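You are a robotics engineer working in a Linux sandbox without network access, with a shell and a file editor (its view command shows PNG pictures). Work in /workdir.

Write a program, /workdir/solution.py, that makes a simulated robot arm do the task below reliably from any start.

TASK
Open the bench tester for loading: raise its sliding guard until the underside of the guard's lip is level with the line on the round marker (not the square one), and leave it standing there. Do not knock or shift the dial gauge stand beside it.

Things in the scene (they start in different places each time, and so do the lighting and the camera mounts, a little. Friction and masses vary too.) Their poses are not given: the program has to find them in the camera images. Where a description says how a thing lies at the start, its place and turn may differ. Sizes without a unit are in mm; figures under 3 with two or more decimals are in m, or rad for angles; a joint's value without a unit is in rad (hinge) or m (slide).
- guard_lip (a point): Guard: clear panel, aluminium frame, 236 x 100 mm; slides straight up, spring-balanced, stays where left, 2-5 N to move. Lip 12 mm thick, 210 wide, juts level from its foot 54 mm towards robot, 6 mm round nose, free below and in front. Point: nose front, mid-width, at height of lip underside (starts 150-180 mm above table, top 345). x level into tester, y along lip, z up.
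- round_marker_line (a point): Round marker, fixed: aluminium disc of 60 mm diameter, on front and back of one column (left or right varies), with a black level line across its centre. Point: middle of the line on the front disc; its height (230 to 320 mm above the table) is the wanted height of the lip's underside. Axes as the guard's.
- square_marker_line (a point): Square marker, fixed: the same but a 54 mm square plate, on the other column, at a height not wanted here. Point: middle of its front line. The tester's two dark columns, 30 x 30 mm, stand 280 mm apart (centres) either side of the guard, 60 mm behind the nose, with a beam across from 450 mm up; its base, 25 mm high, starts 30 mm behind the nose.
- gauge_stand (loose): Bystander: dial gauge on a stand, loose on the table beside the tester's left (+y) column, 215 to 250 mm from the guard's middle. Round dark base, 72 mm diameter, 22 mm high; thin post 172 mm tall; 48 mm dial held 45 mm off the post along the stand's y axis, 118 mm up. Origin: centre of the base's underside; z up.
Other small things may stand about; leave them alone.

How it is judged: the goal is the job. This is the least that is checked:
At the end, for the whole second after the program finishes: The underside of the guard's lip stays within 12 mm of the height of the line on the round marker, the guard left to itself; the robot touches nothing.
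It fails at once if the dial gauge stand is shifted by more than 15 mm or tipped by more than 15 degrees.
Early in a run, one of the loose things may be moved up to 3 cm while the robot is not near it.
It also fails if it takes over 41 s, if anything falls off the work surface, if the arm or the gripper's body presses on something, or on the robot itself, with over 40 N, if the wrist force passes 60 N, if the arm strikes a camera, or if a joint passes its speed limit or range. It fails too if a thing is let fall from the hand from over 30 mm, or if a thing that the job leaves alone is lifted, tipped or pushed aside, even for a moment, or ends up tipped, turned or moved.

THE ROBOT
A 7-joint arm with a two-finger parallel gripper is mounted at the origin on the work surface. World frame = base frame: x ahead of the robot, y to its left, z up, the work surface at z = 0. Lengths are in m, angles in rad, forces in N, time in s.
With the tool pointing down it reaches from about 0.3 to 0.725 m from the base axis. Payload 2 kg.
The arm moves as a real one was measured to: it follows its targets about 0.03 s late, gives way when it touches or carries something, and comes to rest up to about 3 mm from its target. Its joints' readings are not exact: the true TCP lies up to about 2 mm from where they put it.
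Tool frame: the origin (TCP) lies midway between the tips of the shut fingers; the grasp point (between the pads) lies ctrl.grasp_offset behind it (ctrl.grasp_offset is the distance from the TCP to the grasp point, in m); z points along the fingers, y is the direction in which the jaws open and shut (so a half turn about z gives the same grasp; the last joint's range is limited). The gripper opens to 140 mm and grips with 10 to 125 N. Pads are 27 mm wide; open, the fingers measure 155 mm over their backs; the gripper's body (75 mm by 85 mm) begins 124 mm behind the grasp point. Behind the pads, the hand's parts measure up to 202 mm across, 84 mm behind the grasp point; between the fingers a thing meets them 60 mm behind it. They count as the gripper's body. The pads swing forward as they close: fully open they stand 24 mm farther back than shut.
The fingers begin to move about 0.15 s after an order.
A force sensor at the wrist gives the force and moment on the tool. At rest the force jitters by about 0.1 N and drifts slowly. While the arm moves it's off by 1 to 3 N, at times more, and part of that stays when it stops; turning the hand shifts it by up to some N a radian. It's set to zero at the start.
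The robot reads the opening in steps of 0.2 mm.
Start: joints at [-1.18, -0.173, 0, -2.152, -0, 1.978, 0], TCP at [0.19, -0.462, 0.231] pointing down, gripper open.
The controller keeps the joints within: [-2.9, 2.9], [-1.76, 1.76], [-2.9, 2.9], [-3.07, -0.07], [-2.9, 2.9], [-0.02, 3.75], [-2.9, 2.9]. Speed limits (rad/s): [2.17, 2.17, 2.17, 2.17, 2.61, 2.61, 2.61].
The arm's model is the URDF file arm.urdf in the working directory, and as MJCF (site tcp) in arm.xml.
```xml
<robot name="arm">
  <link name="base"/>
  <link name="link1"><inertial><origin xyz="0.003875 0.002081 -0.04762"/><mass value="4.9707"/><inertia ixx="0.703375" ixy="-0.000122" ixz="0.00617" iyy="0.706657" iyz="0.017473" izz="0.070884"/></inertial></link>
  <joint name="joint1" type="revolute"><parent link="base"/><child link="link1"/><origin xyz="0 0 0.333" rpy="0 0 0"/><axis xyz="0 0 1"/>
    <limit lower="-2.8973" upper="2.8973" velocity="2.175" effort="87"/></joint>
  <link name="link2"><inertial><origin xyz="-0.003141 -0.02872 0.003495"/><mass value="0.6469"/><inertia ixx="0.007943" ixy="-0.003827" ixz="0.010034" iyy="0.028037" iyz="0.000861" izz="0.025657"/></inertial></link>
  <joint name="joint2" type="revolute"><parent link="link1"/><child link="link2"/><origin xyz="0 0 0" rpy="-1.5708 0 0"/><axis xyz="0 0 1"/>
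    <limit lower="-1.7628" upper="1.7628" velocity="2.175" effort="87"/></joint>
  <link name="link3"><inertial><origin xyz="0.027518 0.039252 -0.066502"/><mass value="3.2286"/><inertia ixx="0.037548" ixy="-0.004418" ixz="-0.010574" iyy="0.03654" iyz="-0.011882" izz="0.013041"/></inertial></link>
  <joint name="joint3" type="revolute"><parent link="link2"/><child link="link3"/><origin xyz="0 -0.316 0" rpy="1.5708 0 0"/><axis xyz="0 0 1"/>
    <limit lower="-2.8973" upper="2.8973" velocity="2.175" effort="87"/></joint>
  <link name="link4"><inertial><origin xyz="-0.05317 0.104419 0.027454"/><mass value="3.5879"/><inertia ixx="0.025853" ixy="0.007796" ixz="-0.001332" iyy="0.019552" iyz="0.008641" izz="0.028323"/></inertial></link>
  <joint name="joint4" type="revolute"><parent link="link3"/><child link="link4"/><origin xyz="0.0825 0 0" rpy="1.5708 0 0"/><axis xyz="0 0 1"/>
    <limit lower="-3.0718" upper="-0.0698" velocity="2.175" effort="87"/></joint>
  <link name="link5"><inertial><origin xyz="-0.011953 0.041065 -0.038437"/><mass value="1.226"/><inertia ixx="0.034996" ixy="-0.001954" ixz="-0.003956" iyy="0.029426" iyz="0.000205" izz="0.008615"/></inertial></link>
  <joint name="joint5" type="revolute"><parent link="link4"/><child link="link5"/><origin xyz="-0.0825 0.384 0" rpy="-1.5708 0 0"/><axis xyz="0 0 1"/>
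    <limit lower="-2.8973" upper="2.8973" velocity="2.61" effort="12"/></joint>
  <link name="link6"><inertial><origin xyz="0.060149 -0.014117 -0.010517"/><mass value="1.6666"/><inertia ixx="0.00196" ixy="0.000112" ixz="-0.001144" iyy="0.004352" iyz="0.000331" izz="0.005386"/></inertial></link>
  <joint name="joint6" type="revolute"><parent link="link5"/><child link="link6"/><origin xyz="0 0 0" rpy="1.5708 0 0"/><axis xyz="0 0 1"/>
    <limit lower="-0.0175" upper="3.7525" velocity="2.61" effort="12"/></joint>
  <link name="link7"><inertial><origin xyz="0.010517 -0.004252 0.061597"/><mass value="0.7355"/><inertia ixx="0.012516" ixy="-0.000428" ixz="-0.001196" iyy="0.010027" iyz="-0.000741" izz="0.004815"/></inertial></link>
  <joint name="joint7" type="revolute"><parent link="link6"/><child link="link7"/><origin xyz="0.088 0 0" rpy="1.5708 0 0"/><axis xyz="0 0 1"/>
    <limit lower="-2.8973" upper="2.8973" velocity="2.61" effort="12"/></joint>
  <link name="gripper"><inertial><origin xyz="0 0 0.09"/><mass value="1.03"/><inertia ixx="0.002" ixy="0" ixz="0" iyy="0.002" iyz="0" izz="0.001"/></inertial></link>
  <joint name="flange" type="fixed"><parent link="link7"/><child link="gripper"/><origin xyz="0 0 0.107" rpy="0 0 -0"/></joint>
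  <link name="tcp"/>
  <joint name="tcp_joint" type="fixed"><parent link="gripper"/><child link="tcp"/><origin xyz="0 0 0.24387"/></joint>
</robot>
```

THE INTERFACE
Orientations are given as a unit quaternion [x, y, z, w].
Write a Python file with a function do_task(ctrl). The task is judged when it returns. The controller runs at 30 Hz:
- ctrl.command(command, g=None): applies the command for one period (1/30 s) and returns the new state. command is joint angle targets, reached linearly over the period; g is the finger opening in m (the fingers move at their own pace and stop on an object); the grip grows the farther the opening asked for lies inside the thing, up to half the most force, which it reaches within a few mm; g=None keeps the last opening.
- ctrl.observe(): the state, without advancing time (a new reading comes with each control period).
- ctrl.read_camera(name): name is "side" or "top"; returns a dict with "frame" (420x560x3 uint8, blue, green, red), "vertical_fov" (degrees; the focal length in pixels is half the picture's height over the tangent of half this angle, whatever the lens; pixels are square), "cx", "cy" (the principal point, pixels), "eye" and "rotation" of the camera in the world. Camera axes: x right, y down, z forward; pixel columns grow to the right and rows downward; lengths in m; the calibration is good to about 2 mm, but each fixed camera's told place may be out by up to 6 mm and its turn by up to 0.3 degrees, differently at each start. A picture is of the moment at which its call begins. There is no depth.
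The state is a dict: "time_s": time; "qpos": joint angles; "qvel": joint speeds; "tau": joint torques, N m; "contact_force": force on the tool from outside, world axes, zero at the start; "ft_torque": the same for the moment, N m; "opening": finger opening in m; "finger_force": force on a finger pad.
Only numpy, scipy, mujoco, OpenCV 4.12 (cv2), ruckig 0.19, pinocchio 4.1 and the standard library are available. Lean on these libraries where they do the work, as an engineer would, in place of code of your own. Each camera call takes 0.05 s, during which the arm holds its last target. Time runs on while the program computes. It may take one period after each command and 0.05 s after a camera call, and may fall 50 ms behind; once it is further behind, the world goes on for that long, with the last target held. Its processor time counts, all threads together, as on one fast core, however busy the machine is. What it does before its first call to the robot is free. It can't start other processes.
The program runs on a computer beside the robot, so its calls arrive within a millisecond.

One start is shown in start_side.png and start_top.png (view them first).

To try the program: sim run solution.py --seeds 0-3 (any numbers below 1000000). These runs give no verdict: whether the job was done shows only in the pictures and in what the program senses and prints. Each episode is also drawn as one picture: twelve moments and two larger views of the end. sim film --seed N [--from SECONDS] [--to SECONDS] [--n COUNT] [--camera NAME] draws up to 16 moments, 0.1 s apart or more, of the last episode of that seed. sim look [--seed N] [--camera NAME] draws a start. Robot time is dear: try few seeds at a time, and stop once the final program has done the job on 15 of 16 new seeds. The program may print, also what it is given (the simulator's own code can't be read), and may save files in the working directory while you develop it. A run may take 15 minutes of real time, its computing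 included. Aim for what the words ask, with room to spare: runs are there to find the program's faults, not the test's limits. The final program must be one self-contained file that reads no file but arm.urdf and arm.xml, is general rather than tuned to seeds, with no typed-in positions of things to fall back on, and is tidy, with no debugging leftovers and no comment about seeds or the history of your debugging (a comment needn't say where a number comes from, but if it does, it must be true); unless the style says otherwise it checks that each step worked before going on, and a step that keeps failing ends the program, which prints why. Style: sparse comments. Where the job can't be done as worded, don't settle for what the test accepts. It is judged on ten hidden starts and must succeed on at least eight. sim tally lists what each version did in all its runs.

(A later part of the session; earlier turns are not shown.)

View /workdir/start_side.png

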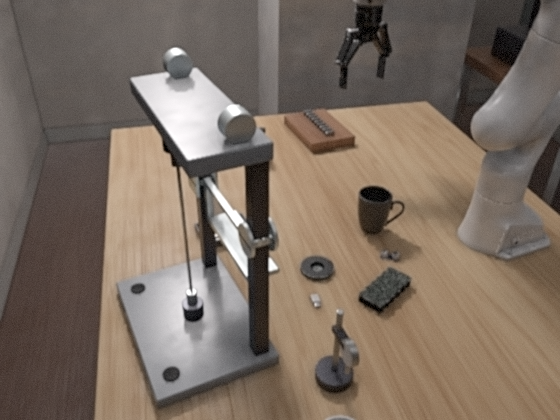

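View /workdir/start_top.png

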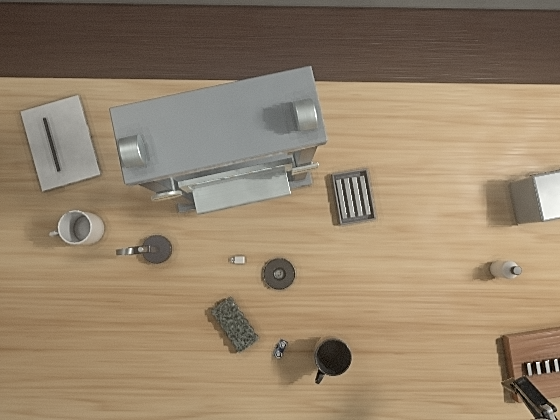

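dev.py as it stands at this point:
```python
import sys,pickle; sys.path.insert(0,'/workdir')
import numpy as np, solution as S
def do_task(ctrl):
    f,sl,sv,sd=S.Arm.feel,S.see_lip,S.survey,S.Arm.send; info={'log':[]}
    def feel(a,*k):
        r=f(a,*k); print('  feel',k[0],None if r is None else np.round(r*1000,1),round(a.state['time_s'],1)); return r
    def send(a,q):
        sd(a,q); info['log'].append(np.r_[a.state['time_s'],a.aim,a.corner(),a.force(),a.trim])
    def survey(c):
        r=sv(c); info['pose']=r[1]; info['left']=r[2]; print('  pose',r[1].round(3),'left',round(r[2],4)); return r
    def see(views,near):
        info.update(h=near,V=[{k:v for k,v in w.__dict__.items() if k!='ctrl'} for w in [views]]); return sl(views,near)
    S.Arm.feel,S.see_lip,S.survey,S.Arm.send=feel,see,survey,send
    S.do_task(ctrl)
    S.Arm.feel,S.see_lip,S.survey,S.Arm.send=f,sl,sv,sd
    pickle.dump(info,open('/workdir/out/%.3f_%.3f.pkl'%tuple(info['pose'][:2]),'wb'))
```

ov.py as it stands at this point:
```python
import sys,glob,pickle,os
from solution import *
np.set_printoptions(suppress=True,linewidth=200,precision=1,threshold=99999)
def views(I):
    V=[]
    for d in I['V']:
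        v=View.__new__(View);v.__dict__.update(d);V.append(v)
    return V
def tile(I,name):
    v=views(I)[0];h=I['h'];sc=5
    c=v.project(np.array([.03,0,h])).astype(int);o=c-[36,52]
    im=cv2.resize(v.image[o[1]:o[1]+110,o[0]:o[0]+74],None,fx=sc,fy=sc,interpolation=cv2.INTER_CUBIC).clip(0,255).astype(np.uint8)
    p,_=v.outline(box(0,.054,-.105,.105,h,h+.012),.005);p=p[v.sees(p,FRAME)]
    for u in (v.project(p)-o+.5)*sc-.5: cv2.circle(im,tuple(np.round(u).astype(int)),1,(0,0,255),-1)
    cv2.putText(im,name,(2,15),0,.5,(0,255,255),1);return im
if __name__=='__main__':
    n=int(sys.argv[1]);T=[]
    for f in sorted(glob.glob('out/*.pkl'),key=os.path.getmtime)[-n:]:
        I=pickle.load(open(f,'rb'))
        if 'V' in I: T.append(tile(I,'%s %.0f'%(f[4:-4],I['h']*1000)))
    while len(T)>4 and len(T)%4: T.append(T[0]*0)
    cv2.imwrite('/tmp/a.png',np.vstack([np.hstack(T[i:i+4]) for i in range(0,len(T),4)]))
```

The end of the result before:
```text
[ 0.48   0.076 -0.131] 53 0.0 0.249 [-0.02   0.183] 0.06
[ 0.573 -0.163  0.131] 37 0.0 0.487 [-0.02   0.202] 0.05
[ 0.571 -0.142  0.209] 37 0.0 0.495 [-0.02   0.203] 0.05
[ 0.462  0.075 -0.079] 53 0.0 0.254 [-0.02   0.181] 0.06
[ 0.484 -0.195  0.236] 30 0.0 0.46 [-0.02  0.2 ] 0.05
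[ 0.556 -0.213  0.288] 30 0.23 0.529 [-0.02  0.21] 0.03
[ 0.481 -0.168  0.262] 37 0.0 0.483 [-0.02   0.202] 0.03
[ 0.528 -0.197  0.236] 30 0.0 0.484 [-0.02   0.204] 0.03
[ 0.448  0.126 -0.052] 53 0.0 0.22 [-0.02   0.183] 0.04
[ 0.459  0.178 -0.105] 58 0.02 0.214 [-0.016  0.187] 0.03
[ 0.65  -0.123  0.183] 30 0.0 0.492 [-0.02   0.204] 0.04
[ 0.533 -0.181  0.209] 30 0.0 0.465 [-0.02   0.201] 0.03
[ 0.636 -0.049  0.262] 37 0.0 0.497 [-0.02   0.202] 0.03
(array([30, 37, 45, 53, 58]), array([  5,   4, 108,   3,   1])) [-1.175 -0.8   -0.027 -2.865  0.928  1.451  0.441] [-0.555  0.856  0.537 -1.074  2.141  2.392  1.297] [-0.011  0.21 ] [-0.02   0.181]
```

```bash
cd /workdir; python3 - <<'E'
import glob,numpy as np,cv2,subprocess
P=np.load('P.npy');F=[f for f in glob.glob('pics/look_*') if int(f[10:-4])>6]
for t in ([.459,.178],[.448,.126],[.556,-.213],[.65,-.123],[.573,-.163],[.48,.076]):
    f=F[np.linalg.norm(P[:,:2]-t,axis=1).argmin()];A=cv2.imread(f).astype(float);g=int(f[10:-4])-8+300
    for s in sorted(range(g-5,g+6),key=lambda s:abs(s-g)):
        o=subprocess.run(f'sim look --seed {s} --camera top',shell=True,capture_output=True,text=True).stdout.split()[-1]
        if abs(cv2.imread(o)-A).mean()<5: print(t,s);break
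E
```

```text
[0.459, 0.178] 319
[0.448, 0.126] 395
[0.556, -0.213] 354
[0.65, -0.123] 405
[0.573, -0.163] 394
[0.48, 0.076] 361
```

```bash
cd /workdir; cat > dev.py <<'E'
import sys,pickle; sys.path.insert(0,'/workdir')
import numpy as np, solution as S
def do_task(ctrl):
    f,ft=S.Arm.feel,S.fit_tester; info={}; rg=S.raise_guard
    def feel(a,*k):
        r=f(a,*k); print('  feel',k[0],None if r is None else np.round(r*1000,1),round(a.state['time_s'],1),'slope',round(a.slope,2)); return r
    def fit(s,t):
        r=ft(s,t); info.update(pose=r,V=[s.__dict__]); print('  pose',r.round(3)); return r
    def rais(a,d,h): info['h']=h; return rg(a,d,h)
    S.Arm.feel,S.fit_tester,S.raise_guard=feel,fit,rais
    S.do_task(ctrl)
    S.Arm.feel,S.fit_tester,S.raise_guard=f,ft,rg
    info['V'][0]['image']=S.View(ctrl,'side').image
    pickle.dump(info,open('/workdir/out/%.3f_%.3f.pkl'%tuple(info['pose'][:2]),'wb'))
E
sim run dev.py --seeds 319,395,354,405,394,2001; python3 ov.py 6
```

View /tmp/a.png

```text
seed 319: ran (26.77 s, 0.56 s of it while the program computed)
  peaks (forces smoothed over 0.04 s; joint_speed as a share of its limit): {'wrist_N': 7.5, 'joint_speed': 0.39}
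  printed:
      pose [ 0.47   0.181 -0.115]
      feel [1. 0. 0.] [  51.6 -139.9  179.8] 5.6 slope 1.0
      feel [0. 0. 1.] [  48.7 -140.2  257.9] 8.6 slope 1.0
      feel [0. 1. 0.] [  49.7 -153.7  263.3] 12.2 slope 1.0
      feel [0. 1. 0.] [  49.8 -173.5  288. ] 14.8 slope 1.0
    Round marker on the right, line at 294 mm
    Guard raised with 3.5 N and standing by itself
seed 395: ran (26.35 s, 0.37 s of it while the program computed)
  peaks (forces smoothed over 0.04 s; joint_speed as a share of its limit): {'wrist_N': 5.53, 'joint_speed': 0.39}
  printed:
      pose [ 0.457  0.12  -0.026]
      feel [1. 0. 0.] [  50.  -140.1  179.9] 5.2 slope 0.88
      feel [0. 0. 1.] [  47.  -140.2  255.6] 8.1 slope 0.88
      feel [0. 1. 0.] [  48.1 -167.3  262.6] 11.3 slope 0.88
      feel [0. 1. 0.] [  48.2 -167.1  285.5] 14.0 slope 0.88
    Round marker on the left, line at 319 mm
    Guard raised with 3.8 N and standing by itself
seed 354: ran (26.95 s, 0.4 s of it while the program computed)
  peaks (forces smoothed over 0.04 s; joint_speed as a share of its limit): {'wrist_N': 5.07, 'joint_speed': 0.39}
  printed:
      pose [ 0.534 -0.213  0.231]
      feel [1. 0. 0.] [  51.4 -140.2  180. ] 5.3 slope 0.61
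      feel [0. 0. 1.] [  48.8 -140.1  272.6] 8.7 slope 0.61
      feel [0. 1. 0.] [  48.4 -155.9  277.8] 12.2 slope 0.61
      feel [0. 1. 0.] [  48.5 -173.8  302.2] 14.7 slope 0.61
    Round marker on the right, line at 307 mm
    Guard raised with 4.1 N and standing by itself
seed 405: ran (22.67 s, 0.28 s of it while the program computed)
  peaks (forces smoothed over 0.04 s; joint_speed as a share of its limit): {'wrist_N': 5.37, 'joint_speed': 0.39}
  printed:
      pose [ 0.632 -0.104  0.189]
      feel [1. 0. 0.] [  49.3 -140.3  179.8] 5.1 slope 0.67
      feel [0. 0. 1.] [  46.5 -140.3  200.6] 6.4 slope 0.67
      feel [0. 1. 0.] [  46.9 -174.1  207.6] 9.3 slope 0.67
      feel [0. 1. 0.] [  47.  -174.5  230.7] 11.7 slope 0.67
    Round marker on the left, line at 246 mm
    Guard raised with 3.8 N and standing by itself
seed 394: ran (24.0 s, 0.48 s of it while the program computed)
  peaks (forces smoothed over 0.04 s; joint_speed as a share of its limit): {'wrist_N': 4.84, 'joint_speed': 0.39}
  printed:
      pose [ 0.574 -0.16   0.104]
      feel [1. 0. 0.] [  48.1 -140.2  179.8] 5.2 slope 0.67
      feel [0. 0. 1.] [  45.2 -139.8  216.4] 7.0 slope 0.67
      feel [0. 1. 0.] [  45.8 -160.1  222.7] 10.4 slope 0.67
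      feel [0. 1. 0.] [  45.8 -176.   246.3] 12.8 slope 0.67
    Round marker on the right, line at 250 mm
    Guard raised with 3.1 N and standing by itself
seed 2001: ran (27.28 s, 0.4 s of it while the program computed)
  peaks (forces smoothed over 0.04 s; joint_speed as a share of its limit): {'wrist_N': 4.71, 'joint_speed': 0.39}
  printed:
      pose [ 0.531 -0.203  0.229]
      feel [1. 0. 0.] [  54.2 -140.2  180.1] 5.4 slope 0.61
      feel [0. 0. 1.] [  51.6 -140.2  287.2] 9.3 slope 0.61
      feel [0. 1. 0.] [  51.4 -161.4  292.4] 12.6 slope 0.61
      feel [0. 1. 0.] [  51.2 -180.8  316.9] 14.9 slope 0.61
    Round marker on the right, line at 321 mm
    Guard raised with 2.7 N and standing by itself
seed 319 drawn, picture: /workdir/pics/film_50_319.png
seed 354 drawn, picture: /workdir/pics/film_50_354.png
seed 394 drawn, picture: /workdir/pics/film_50_394.png
seed 395 drawn, picture: /workdir/pics/film_50_395.png
seed 405 drawn, picture: /workdir/pics/film_50_405.png
seed 2001 drawn, picture: /workdir/pics/film_50_2001.png
6 run
```

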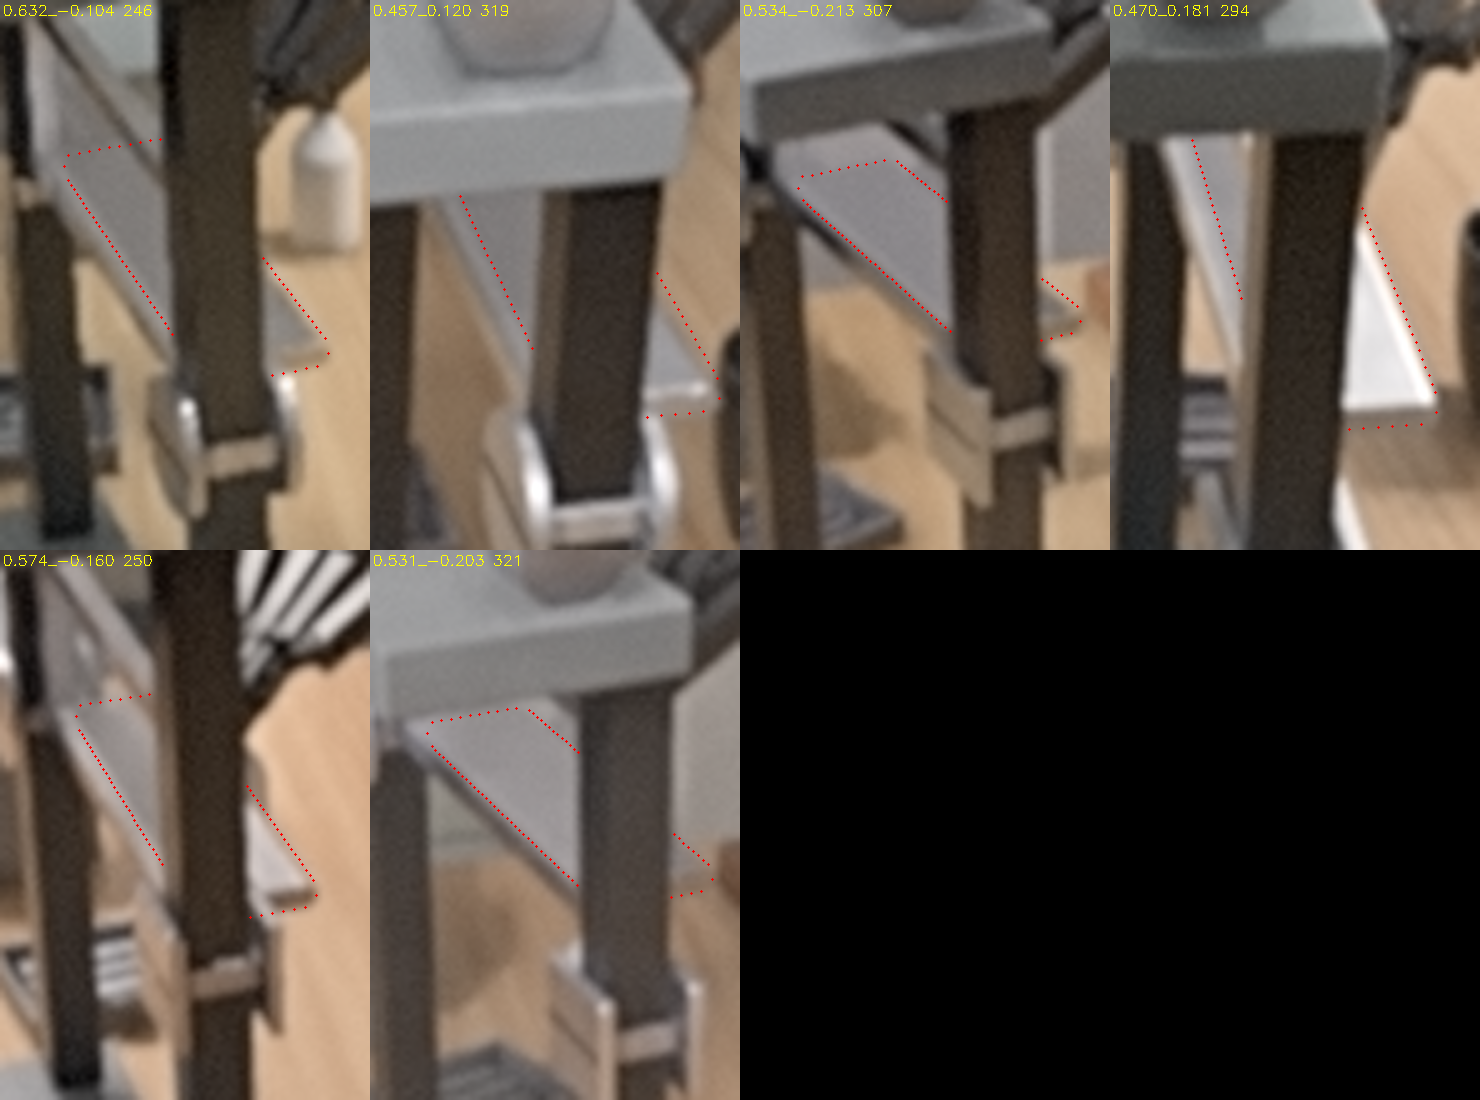

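```bash
cd /workdir; sim film --seed 319 --from 15.5 --to 20 --n 6 --camera side; sim film --seed 354 --from 1.5 --to 20 --n 12 --camera top
```

View /workdir/pics/film_50_319.png

```text
picture: /workdir/pics/part_0_319.png
picture: /workdir/pics/part_1_354.png
```

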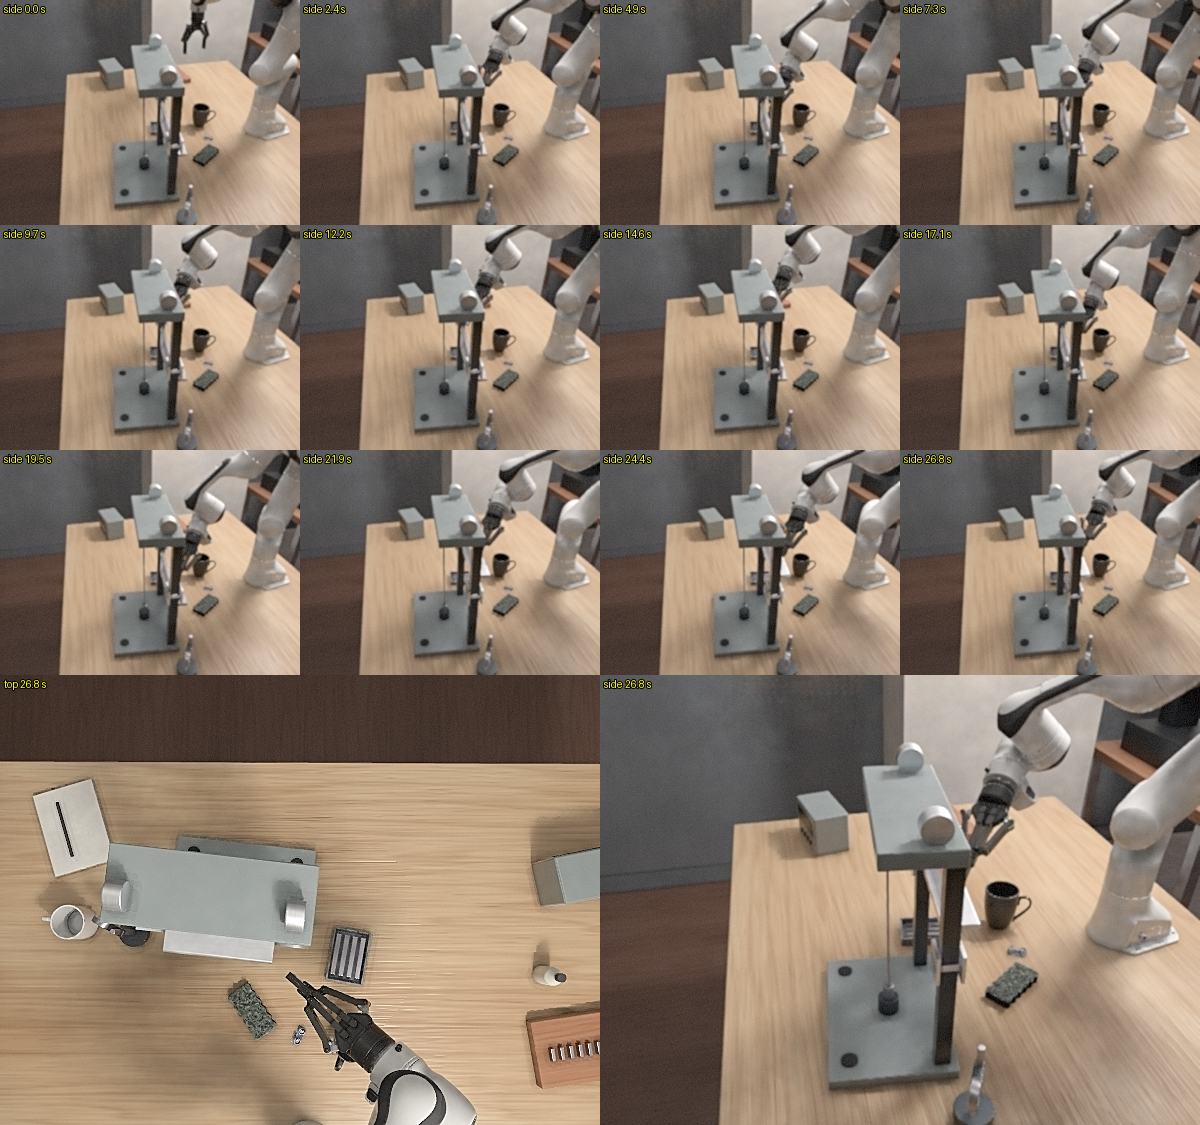

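```bash
cd /workdir; sed -n '1,80p;/^def survey/,$p' solution.py; python3 -m pyflakes solution.py 2>&1 | head; sim run solution.py --seeds 5000-5007 | tee /tmp/r1.txt
```

```text
"""Raise the bench tester's guard to the line on the round marker.

The cameras give the tester's pose and the left marker's height. They see the markers nearly
edge-on and the right one is often hidden, so its height and shape are felt with the shut
fingers, which then hook under the lip and lift it.

Points are in the tester's frame: origin on the table below the middle of the lip's nose,
x into the tester, y to its left, z up.
"""
import cv2
import numpy as np
import pinocchio as pin
from ruckig import InputParameter, Ruckig, Trajectory
from scipy.ndimage import gaussian_filter1d
from scipy.optimize import least_squares
from scipy.spatial.transform import Rotation


def box(x0, x1, y0, y1, z0, z1):
    return np.array([[x0, y0, z0], [x1, y1, z1]])


X, Y, Z = np.eye(3)
LEFT, RIGHT = 0.14, -0.14
COLUMN_FRONT, MARKER_FRONT = 0.045, 0.036
MARKER_RADIUS, MARKER_RANGE = 0.03, (0.23, 0.32)
NOSE_RADIUS, LIP_LOWEST = 0.006, 0.15
BEAM = box(0.045, 0.175, -0.17, 0.17, 0.45, 0.48)
BASE = box(0.03, 0.27, -0.17, 0.17, 0.0, 0.025)
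COLUMNS = [box(0.045, 0.075, y - 0.015, y + 0.015, 0.025, 0.45) for y in (LEFT, RIGHT)]
DRUMS = [box(0.05, 0.10, y - 0.022, y + 0.022, 0.48, 0.53) for y in (LEFT, RIGHT)]
GUARD_AT_START = box(0.0, 0.066, -0.118, 0.118, 0.15, 0.28)
FRAME = [BEAM, BASE] + COLUMNS

# The hand comes in from the right, away from the gauge stand, and points down so that the
# wrist clears the things on the table. It is steered by its foremost upper fingertip corner.
HEADINGS, PITCH = np.radians([45, 37, 30, 53, 58]), np.radians(28)
CORNER = np.array([-0.0135, -0.0075, 0.0])
POSTURE = np.array([-0.9, 0.05, 0.25, -2.5, 1.5, 2.05, 0.55])
STANDOFF = np.array([-0.02, -0.21, 0.22])
HOOK_X, HOOK_Y = 0.021, -0.06
WORK_LIMITS = np.array([STANDOFF, [0.05, -0.195, 0.18], [0.05, -0.195, 0.33], [0.0, -0.17, 0.12],
                        [HOOK_X, HOOK_Y, 0.12], [0.005, HOOK_Y, 0.31], [-0.015, RIGHT, 0.29]])
ELBOW_RANGE = (-2.85, -1.3)

PERIOD = 1 / 30
MIN_LOAD, TOUCH_FORCE, MAX_FORCE = 0.8, 3.5, 25.0
SQUARE_TAPER, ROUND_TAPER = 0.008, 0.011


class Failure(Exception):
    pass


def turn(yaw):
    return Rotation.from_euler("z", yaw).as_matrix()


def to_world(pose, points):
    return points @ turn(pose[2]).T + [pose[0], pose[1], 0]


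def to_tester(pose, points):
    return (points - [pose[0], pose[1], 0]) @ turn(pose[2])


def lattice(xs, ys, zs):
    return np.stack(np.meshgrid(xs, ys, zs, indexing="ij"), -1).squeeze()


class View:
    """One camera's picture, averaged over a few frames, and its geometry."""

    def __init__(self, ctrl, name):
        shots = [ctrl.read_camera(name) for _ in range(3)]
        shot = shots[0]
        self.image = np.mean([s["frame"] for s in shots], axis=0, dtype=np.float32)
        self.focal = self.image.shape[0] / 2 / np.tan(np.radians(shot["vertical_fov"]) / 2)
        self.centre = np.array([shot["cx"], shot["cy"]])
        self.told_eye = np.array(shot["eye"])
def survey(ctrl):
    side, top = View(ctrl, "side"), View(ctrl, "top")
    pose = fit_tester(side, top)
    return pose, see_left_marker(side)


def profile(start, goal, speed, accel):
    """Jerk-limited move, one sample per control period."""
    n = len(start)
    job, path = InputParameter(n), Trajectory(n)
    job.current_position, job.target_position = list(start), list(goal)
    job.max_velocity, job.max_acceleration, job.max_jerk = [speed] * n, [accel] * n, [8 * accel] * n
    Ruckig(n).calculate(job, path)
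    times = np.arange(PERIOD, path.duration + PERIOD, PERIOD)
    return [np.array(path.at_time(min(t, path.duration))[0]) for t in times]


class Arm:
    """Moves the fingertip corner in the tester's frame, the hand's attitude held fixed."""

    def __init__(self, ctrl, model, pose, heading):
        self.ctrl, self.model, self.data, self.pose = ctrl, model, model.createData(), pose
        self.tcp = model.getFrameId("tcp")
        self.axes = Rotation.from_euler("ZY", [pose[2] + heading, np.pi / 2 + PITCH]).as_matrix()
        self.slope = np.tan(PITCH) / np.cos(heading)  # of the finger's upper edge, along x
        self.state = ctrl.observe()
        self.q = np.array(self.state["qpos"])
        self.aim, self.trim = self.corner(), np.zeros(3)

    def corner(self):
        pin.framesForwardKinematics(self.model, self.data, np.array(self.state["qpos"]))
        return to_tester(self.pose, self.data.oMf[self.tcp].act(CORNER))

    def force(self):
        return self.state["contact_force"] @ turn(self.pose[2])

    def solve(self, corner, q, rounds):
        goal = to_world(self.pose, corner) - self.axes @ CORNER
        for _ in range(rounds):
            jacobian = pin.computeFrameJacobian(self.model, self.data, q, self.tcp, pin.LOCAL_WORLD_ALIGNED)
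            now = pin.updateFramePlacement(self.model, self.data, self.tcp)
            error = np.r_[goal - now.translation, pin.log3(self.axes @ now.rotation.T)]
            pull = 0.3 * (POSTURE - q)
            step = pull + np.linalg.pinv(jacobian) @ (error - jacobian @ pull)
            q = q + step / max(1, 4 * abs(step).max())
        margin = np.minimum(q - self.model.lowerPositionLimit, self.model.upperPositionLimit - q)
        if np.linalg.norm(error[:3]) > 0.002 or margin.min() < 0.02:
            raise Failure(f"the arm cannot reach {np.round(goal, 3)}")
        return q

    def strain(self):
        """How far the job would take the elbow outside its comfortable range."""
        try:
            elbow = np.array([self.solve(corner, POSTURE, 25)[3] for corner in WORK_LIMITS])
        except Failure:
            return np.inf
        return abs(elbow - elbow.clip(*ELBOW_RANGE)).max()

    def send(self, q):
        self.q, self.state = q, self.ctrl.command(q, 0.0)
        if np.linalg.norm(self.force()) > MAX_FORCE:
            raise Failure("the hand met something unexpected")

    def swing(self, corner):
        for q in profile(self.q, self.solve(corner, POSTURE, 25), 1.0, 2.0):
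            self.send(q)
        self.aim = corner

    def track(self, aim, trimmed=1.0):
        """One period of motion; the tracking error is integrated away along the trimmed axes."""
        previous, self.aim = self.aim, aim
        self.send(self.solve(aim + self.trim, self.q, 3))
        self.trim = np.clip(self.trim + 0.15 * trimmed * (previous - self.corner()), -0.01, 0.01)

    def follow(self, aims, trimmed):
        """Track the aims in turn; return the mean force over their second half."""
        forces = [self.force()]
        for aim in aims:
            self.track(aim, trimmed)
            forces.append(self.force())
        return np.mean(forces[len(forces) // 2:], axis=0)

    def hold(self, periods, trimmed=1.0):
        return self.follow([self.aim] * periods, trimmed)

    def line(self, goal, speed=0.15, trimmed=1.0):
        span = goal - self.aim
        length = np.linalg.norm(span)
        return self.follow([self.aim + span * s / length for s in profile([0], [length], speed, 0.5)], trimmed)

    def feel(self, direction, reach, speed):
        """Advance until something resists; return where the corner then is, or None."""
        rest, start, pressed = self.hold(6), self.aim, 0
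        for s in profile([0], [reach], speed, 0.2):
            self.track(start + direction * s, 1 - direction)
            pressed = pressed + 1 if (rest - self.force()) @ direction > TOUCH_FORCE else 0
            if pressed == 2:
                self.aim = self.corner()
                return self.aim
        return None


def choose_approach(ctrl, model, pose):
    arm = min((Arm(ctrl, model, pose, heading) for heading in HEADINGS), key=Arm.strain)
    if np.isinf(arm.strain()):
        raise Failure("the tester is out of reach")
    return arm


def feel_column(arm):
    """How much deeper the tester stands than the cameras put it."""
    below_markers = MARKER_RANGE[0] - MARKER_RADIUS - 0.02
    arm.line(np.array([COLUMN_FRONT - 0.018, RIGHT, below_markers]))
    touch = arm.feel(X, 0.036, 0.018)
    if touch is None:
        raise Failure("the right column is not where it was seen")
    arm.line(touch - 0.002 * X, trimmed=0)
    return touch[0] - COLUMN_FRONT


def feel_right_marker(arm):
    """Return the column's depth error, the marker's bottom height and whether it is round."""
    try:
        depth = feel_column(arm)
        x = arm.aim[0]
        under = arm.feel(Z, MARKER_RANGE[1] - 0.015 - arm.aim[2], 0.035)
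        if under is None:
            raise Failure("no marker felt on the right column")
        bottom = under[2] + arm.slope * (under[0] - depth - MARKER_FRONT)
        if bottom + MARKER_RADIUS < MARKER_RANGE[0] - 0.008:
            raise Failure("the finger was stopped below the marker's range")

        # A square is as wide just above its bottom as at its centre; a disc is much narrower.
        beside = RIGHT - MARKER_RADIUS - 0.025
        arm.line(np.array([x, RIGHT - 0.005, under[2] - 0.008]))
        arm.line(np.array([x, beside, under[2] - 0.008]))
        edges = []
        for rise in (0.007, MARKER_RADIUS):
            arm.line(np.array([x, beside, under[2] + rise]))
            edge = arm.feel(Y, 0.06, 0.03)
            if edge is None:
                raise Failure("the right marker's edge was not felt")
            edges.append(edge[1])
            arm.line(np.array([x, beside, edge[2]]))
        taper = edges[0] - edges[1]
        if not (abs(taper) < SQUARE_TAPER or taper > ROUND_TAPER):
            raise Failure(f"the right marker feels neither round nor square (taper {taper * 1000:.0f} mm)")
        return depth, bottom, taper > ROUND_TAPER
    except Failure:
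        arm.line(arm.aim - 0.025 * X - 0.01 * Y)
        raise


def raise_guard(arm, depth, height):
    """Lift the lip's underside to the height and let go; return the force it took."""
    # The nose rests on the finger's sloping upper edge, above the corner.
    rise = arm.slope * (HOOK_X - NOSE_RADIUS) + NOSE_RADIUS * (np.hypot(1, arm.slope) - 1)
    low = np.array([HOOK_X + depth, HOOK_Y, LIP_LOWEST - 0.016 - rise])
    high = np.array([HOOK_X + depth, HOOK_Y, height - rise])
    aside = np.array([depth + 0.005, RIGHT - 0.03])

    arm.line(np.r_[aside, arm.aim[2]])
    arm.line(np.r_[aside, low[2]], 0.2)
    arm.line(low)
    arm.hold(4)
    unloaded_trim = arm.trim
    arm.line(high - 0.01 * Z, 0.07, Z)
    carrying = arm.line(high, 0.015, Z)
    arm.hold(6, Z)

    # A second pass that stops just short meets nothing if the guard has stayed up.
    arm.trim = unloaded_trim
    arm.line(high - 0.014 * Z, trimmed=0)
    arm.hold(10)
    free = arm.line(high - 0.005 * Z, 0.015)
    arm.line(high - 0.015 * (X + Z))
    arm.line(np.array([depth - 0.015, RIGHT, high[2] - 0.02]))
    load = free[2] - carrying[2]
    if load < MIN_LOAD:
        raise Failure(f"the guard was not carried up, or sank again (load {load:.1f} N)")
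    return load


def twice(step, *args):
    try:
        return step(*args)
    except Failure as reason:
        print(f"Trying again: {reason}")
        return step(*args)


def do_task(ctrl):
    model = pin.buildModelFromUrdf("arm.urdf")
    try:
        pose, left_height = twice(survey, ctrl)
        arm = choose_approach(ctrl, model, pose)
        arm.swing(STANDOFF)
        depth, bottom, right_is_round = twice(feel_right_marker, arm)
        height = bottom + MARKER_RADIUS if right_is_round else left_height
        print(f"Round marker on the {'right' if right_is_round else 'left'}, line at {height * 1000:.0f} mm")
        load = twice(raise_guard, arm, depth, height)
        print(f"Guard raised with {load:.1f} N and standing by itself")
    except Failure as reason:
        print(f"Stopped: {reason}")
seed 5000: ran (26.1 s, 0.23 s of it while the program computed)
  peaks (forces smoothed over 0.04 s; joint_speed as a share of its limit): {'wrist_N': 5.45, 'joint_speed': 0.39}
  printed:
    Round marker on the right, line at 297 mm
    Guard raised with 2.9 N and standing by itself
seed 5001: ran (26.17 s, 0.38 s of it while the program computed)
  peaks (forces smoothed over 0.04 s; joint_speed as a share of its limit): {'wrist_N': 5.69, 'joint_speed': 0.38}
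  printed:
    Round marker on the left, line at 302 mm
    Guard raised with 3.2 N and standing by itself
seed 5002: ran (26.67 s, 0.41 s of it while the program computed)
  peaks (forces smoothed over 0.04 s; joint_speed as a share of its limit): {'wrist_N': 6.38, 'joint_speed': 0.39}
  printed:
    Round marker on the left, line at 264 mm
    Guard raised with 3.2 N and standing by itself
seed 5003: ran (25.19 s, 0.29 s of it while the program computed)
  peaks (forces smoothed over 0.04 s; joint_speed as a share of its limit): {'wrist_N': 5.85, 'joint_speed': 0.39}
  printed:
    Round marker on the left, line at 295 mm
    Guard raised with 3.7 N and standing by itself
seed 5004: ran (24.69 s, 0.59 s of it while the program computed)
  peaks (forces smoothed over 0.04 s; joint_speed as a share of its limit): {'wrist_N': 5.73, 'joint_speed': 0.39}
  printed:
    Round marker on the right, line at 266 mm
    Guard raised with 4.2 N and standing by itself
seed 5005: ran (26.32 s, 0.38 s of it while the program computed)
  peaks (forces smoothed over 0.04 s; joint_speed as a share of its limit): {'wrist_N': 5.14, 'joint_speed': 0.39}
  printed:
    Round marker on the left, line at 282 mm
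    Guard raised with 4.3 N and standing by itself
seed 5006: ran (23.7 s, 0.3 s of it while the program computed)
  peaks (forces smoothed over 0.04 s; joint_speed as a share of its limit): {'wrist_N': 5.79, 'joint_speed': 0.39}
  printed:
    Round marker on the left, line at 269 mm
    Guard raised with 3.5 N and standing by itself
seed 5007: ran (27.19 s, 0.36 s of it while the program computed)
  peaks (forces smoothed over 0.04 s; joint_speed as a share of its limit): {'wrist_N': 4.84, 'joint_speed': 0.39}
  printed:
    Round marker on the right, line at 310 mm
    Guard raised with 3.6 N and standing by itself
seed 5000 drawn, picture: /workdir/pics/film_58_5000.png
seed 5001 drawn, picture: /workdir/pics/film_58_5001.png
seed 5002 drawn, picture: /workdir/pics/film_58_5002.png
seed 5003 drawn, picture: /workdir/pics/film_58_5003.png
seed 5004 drawn, picture: /workdir/pics/film_58_5004.png
seed 5005 drawn, picture: /workdir/pics/film_58_5005.png
seed 5006 drawn, picture: /workdir/pics/film_58_5006.png
seed 5007 drawn, picture: /workdir/pics/film_58_5007.png
8 run
```

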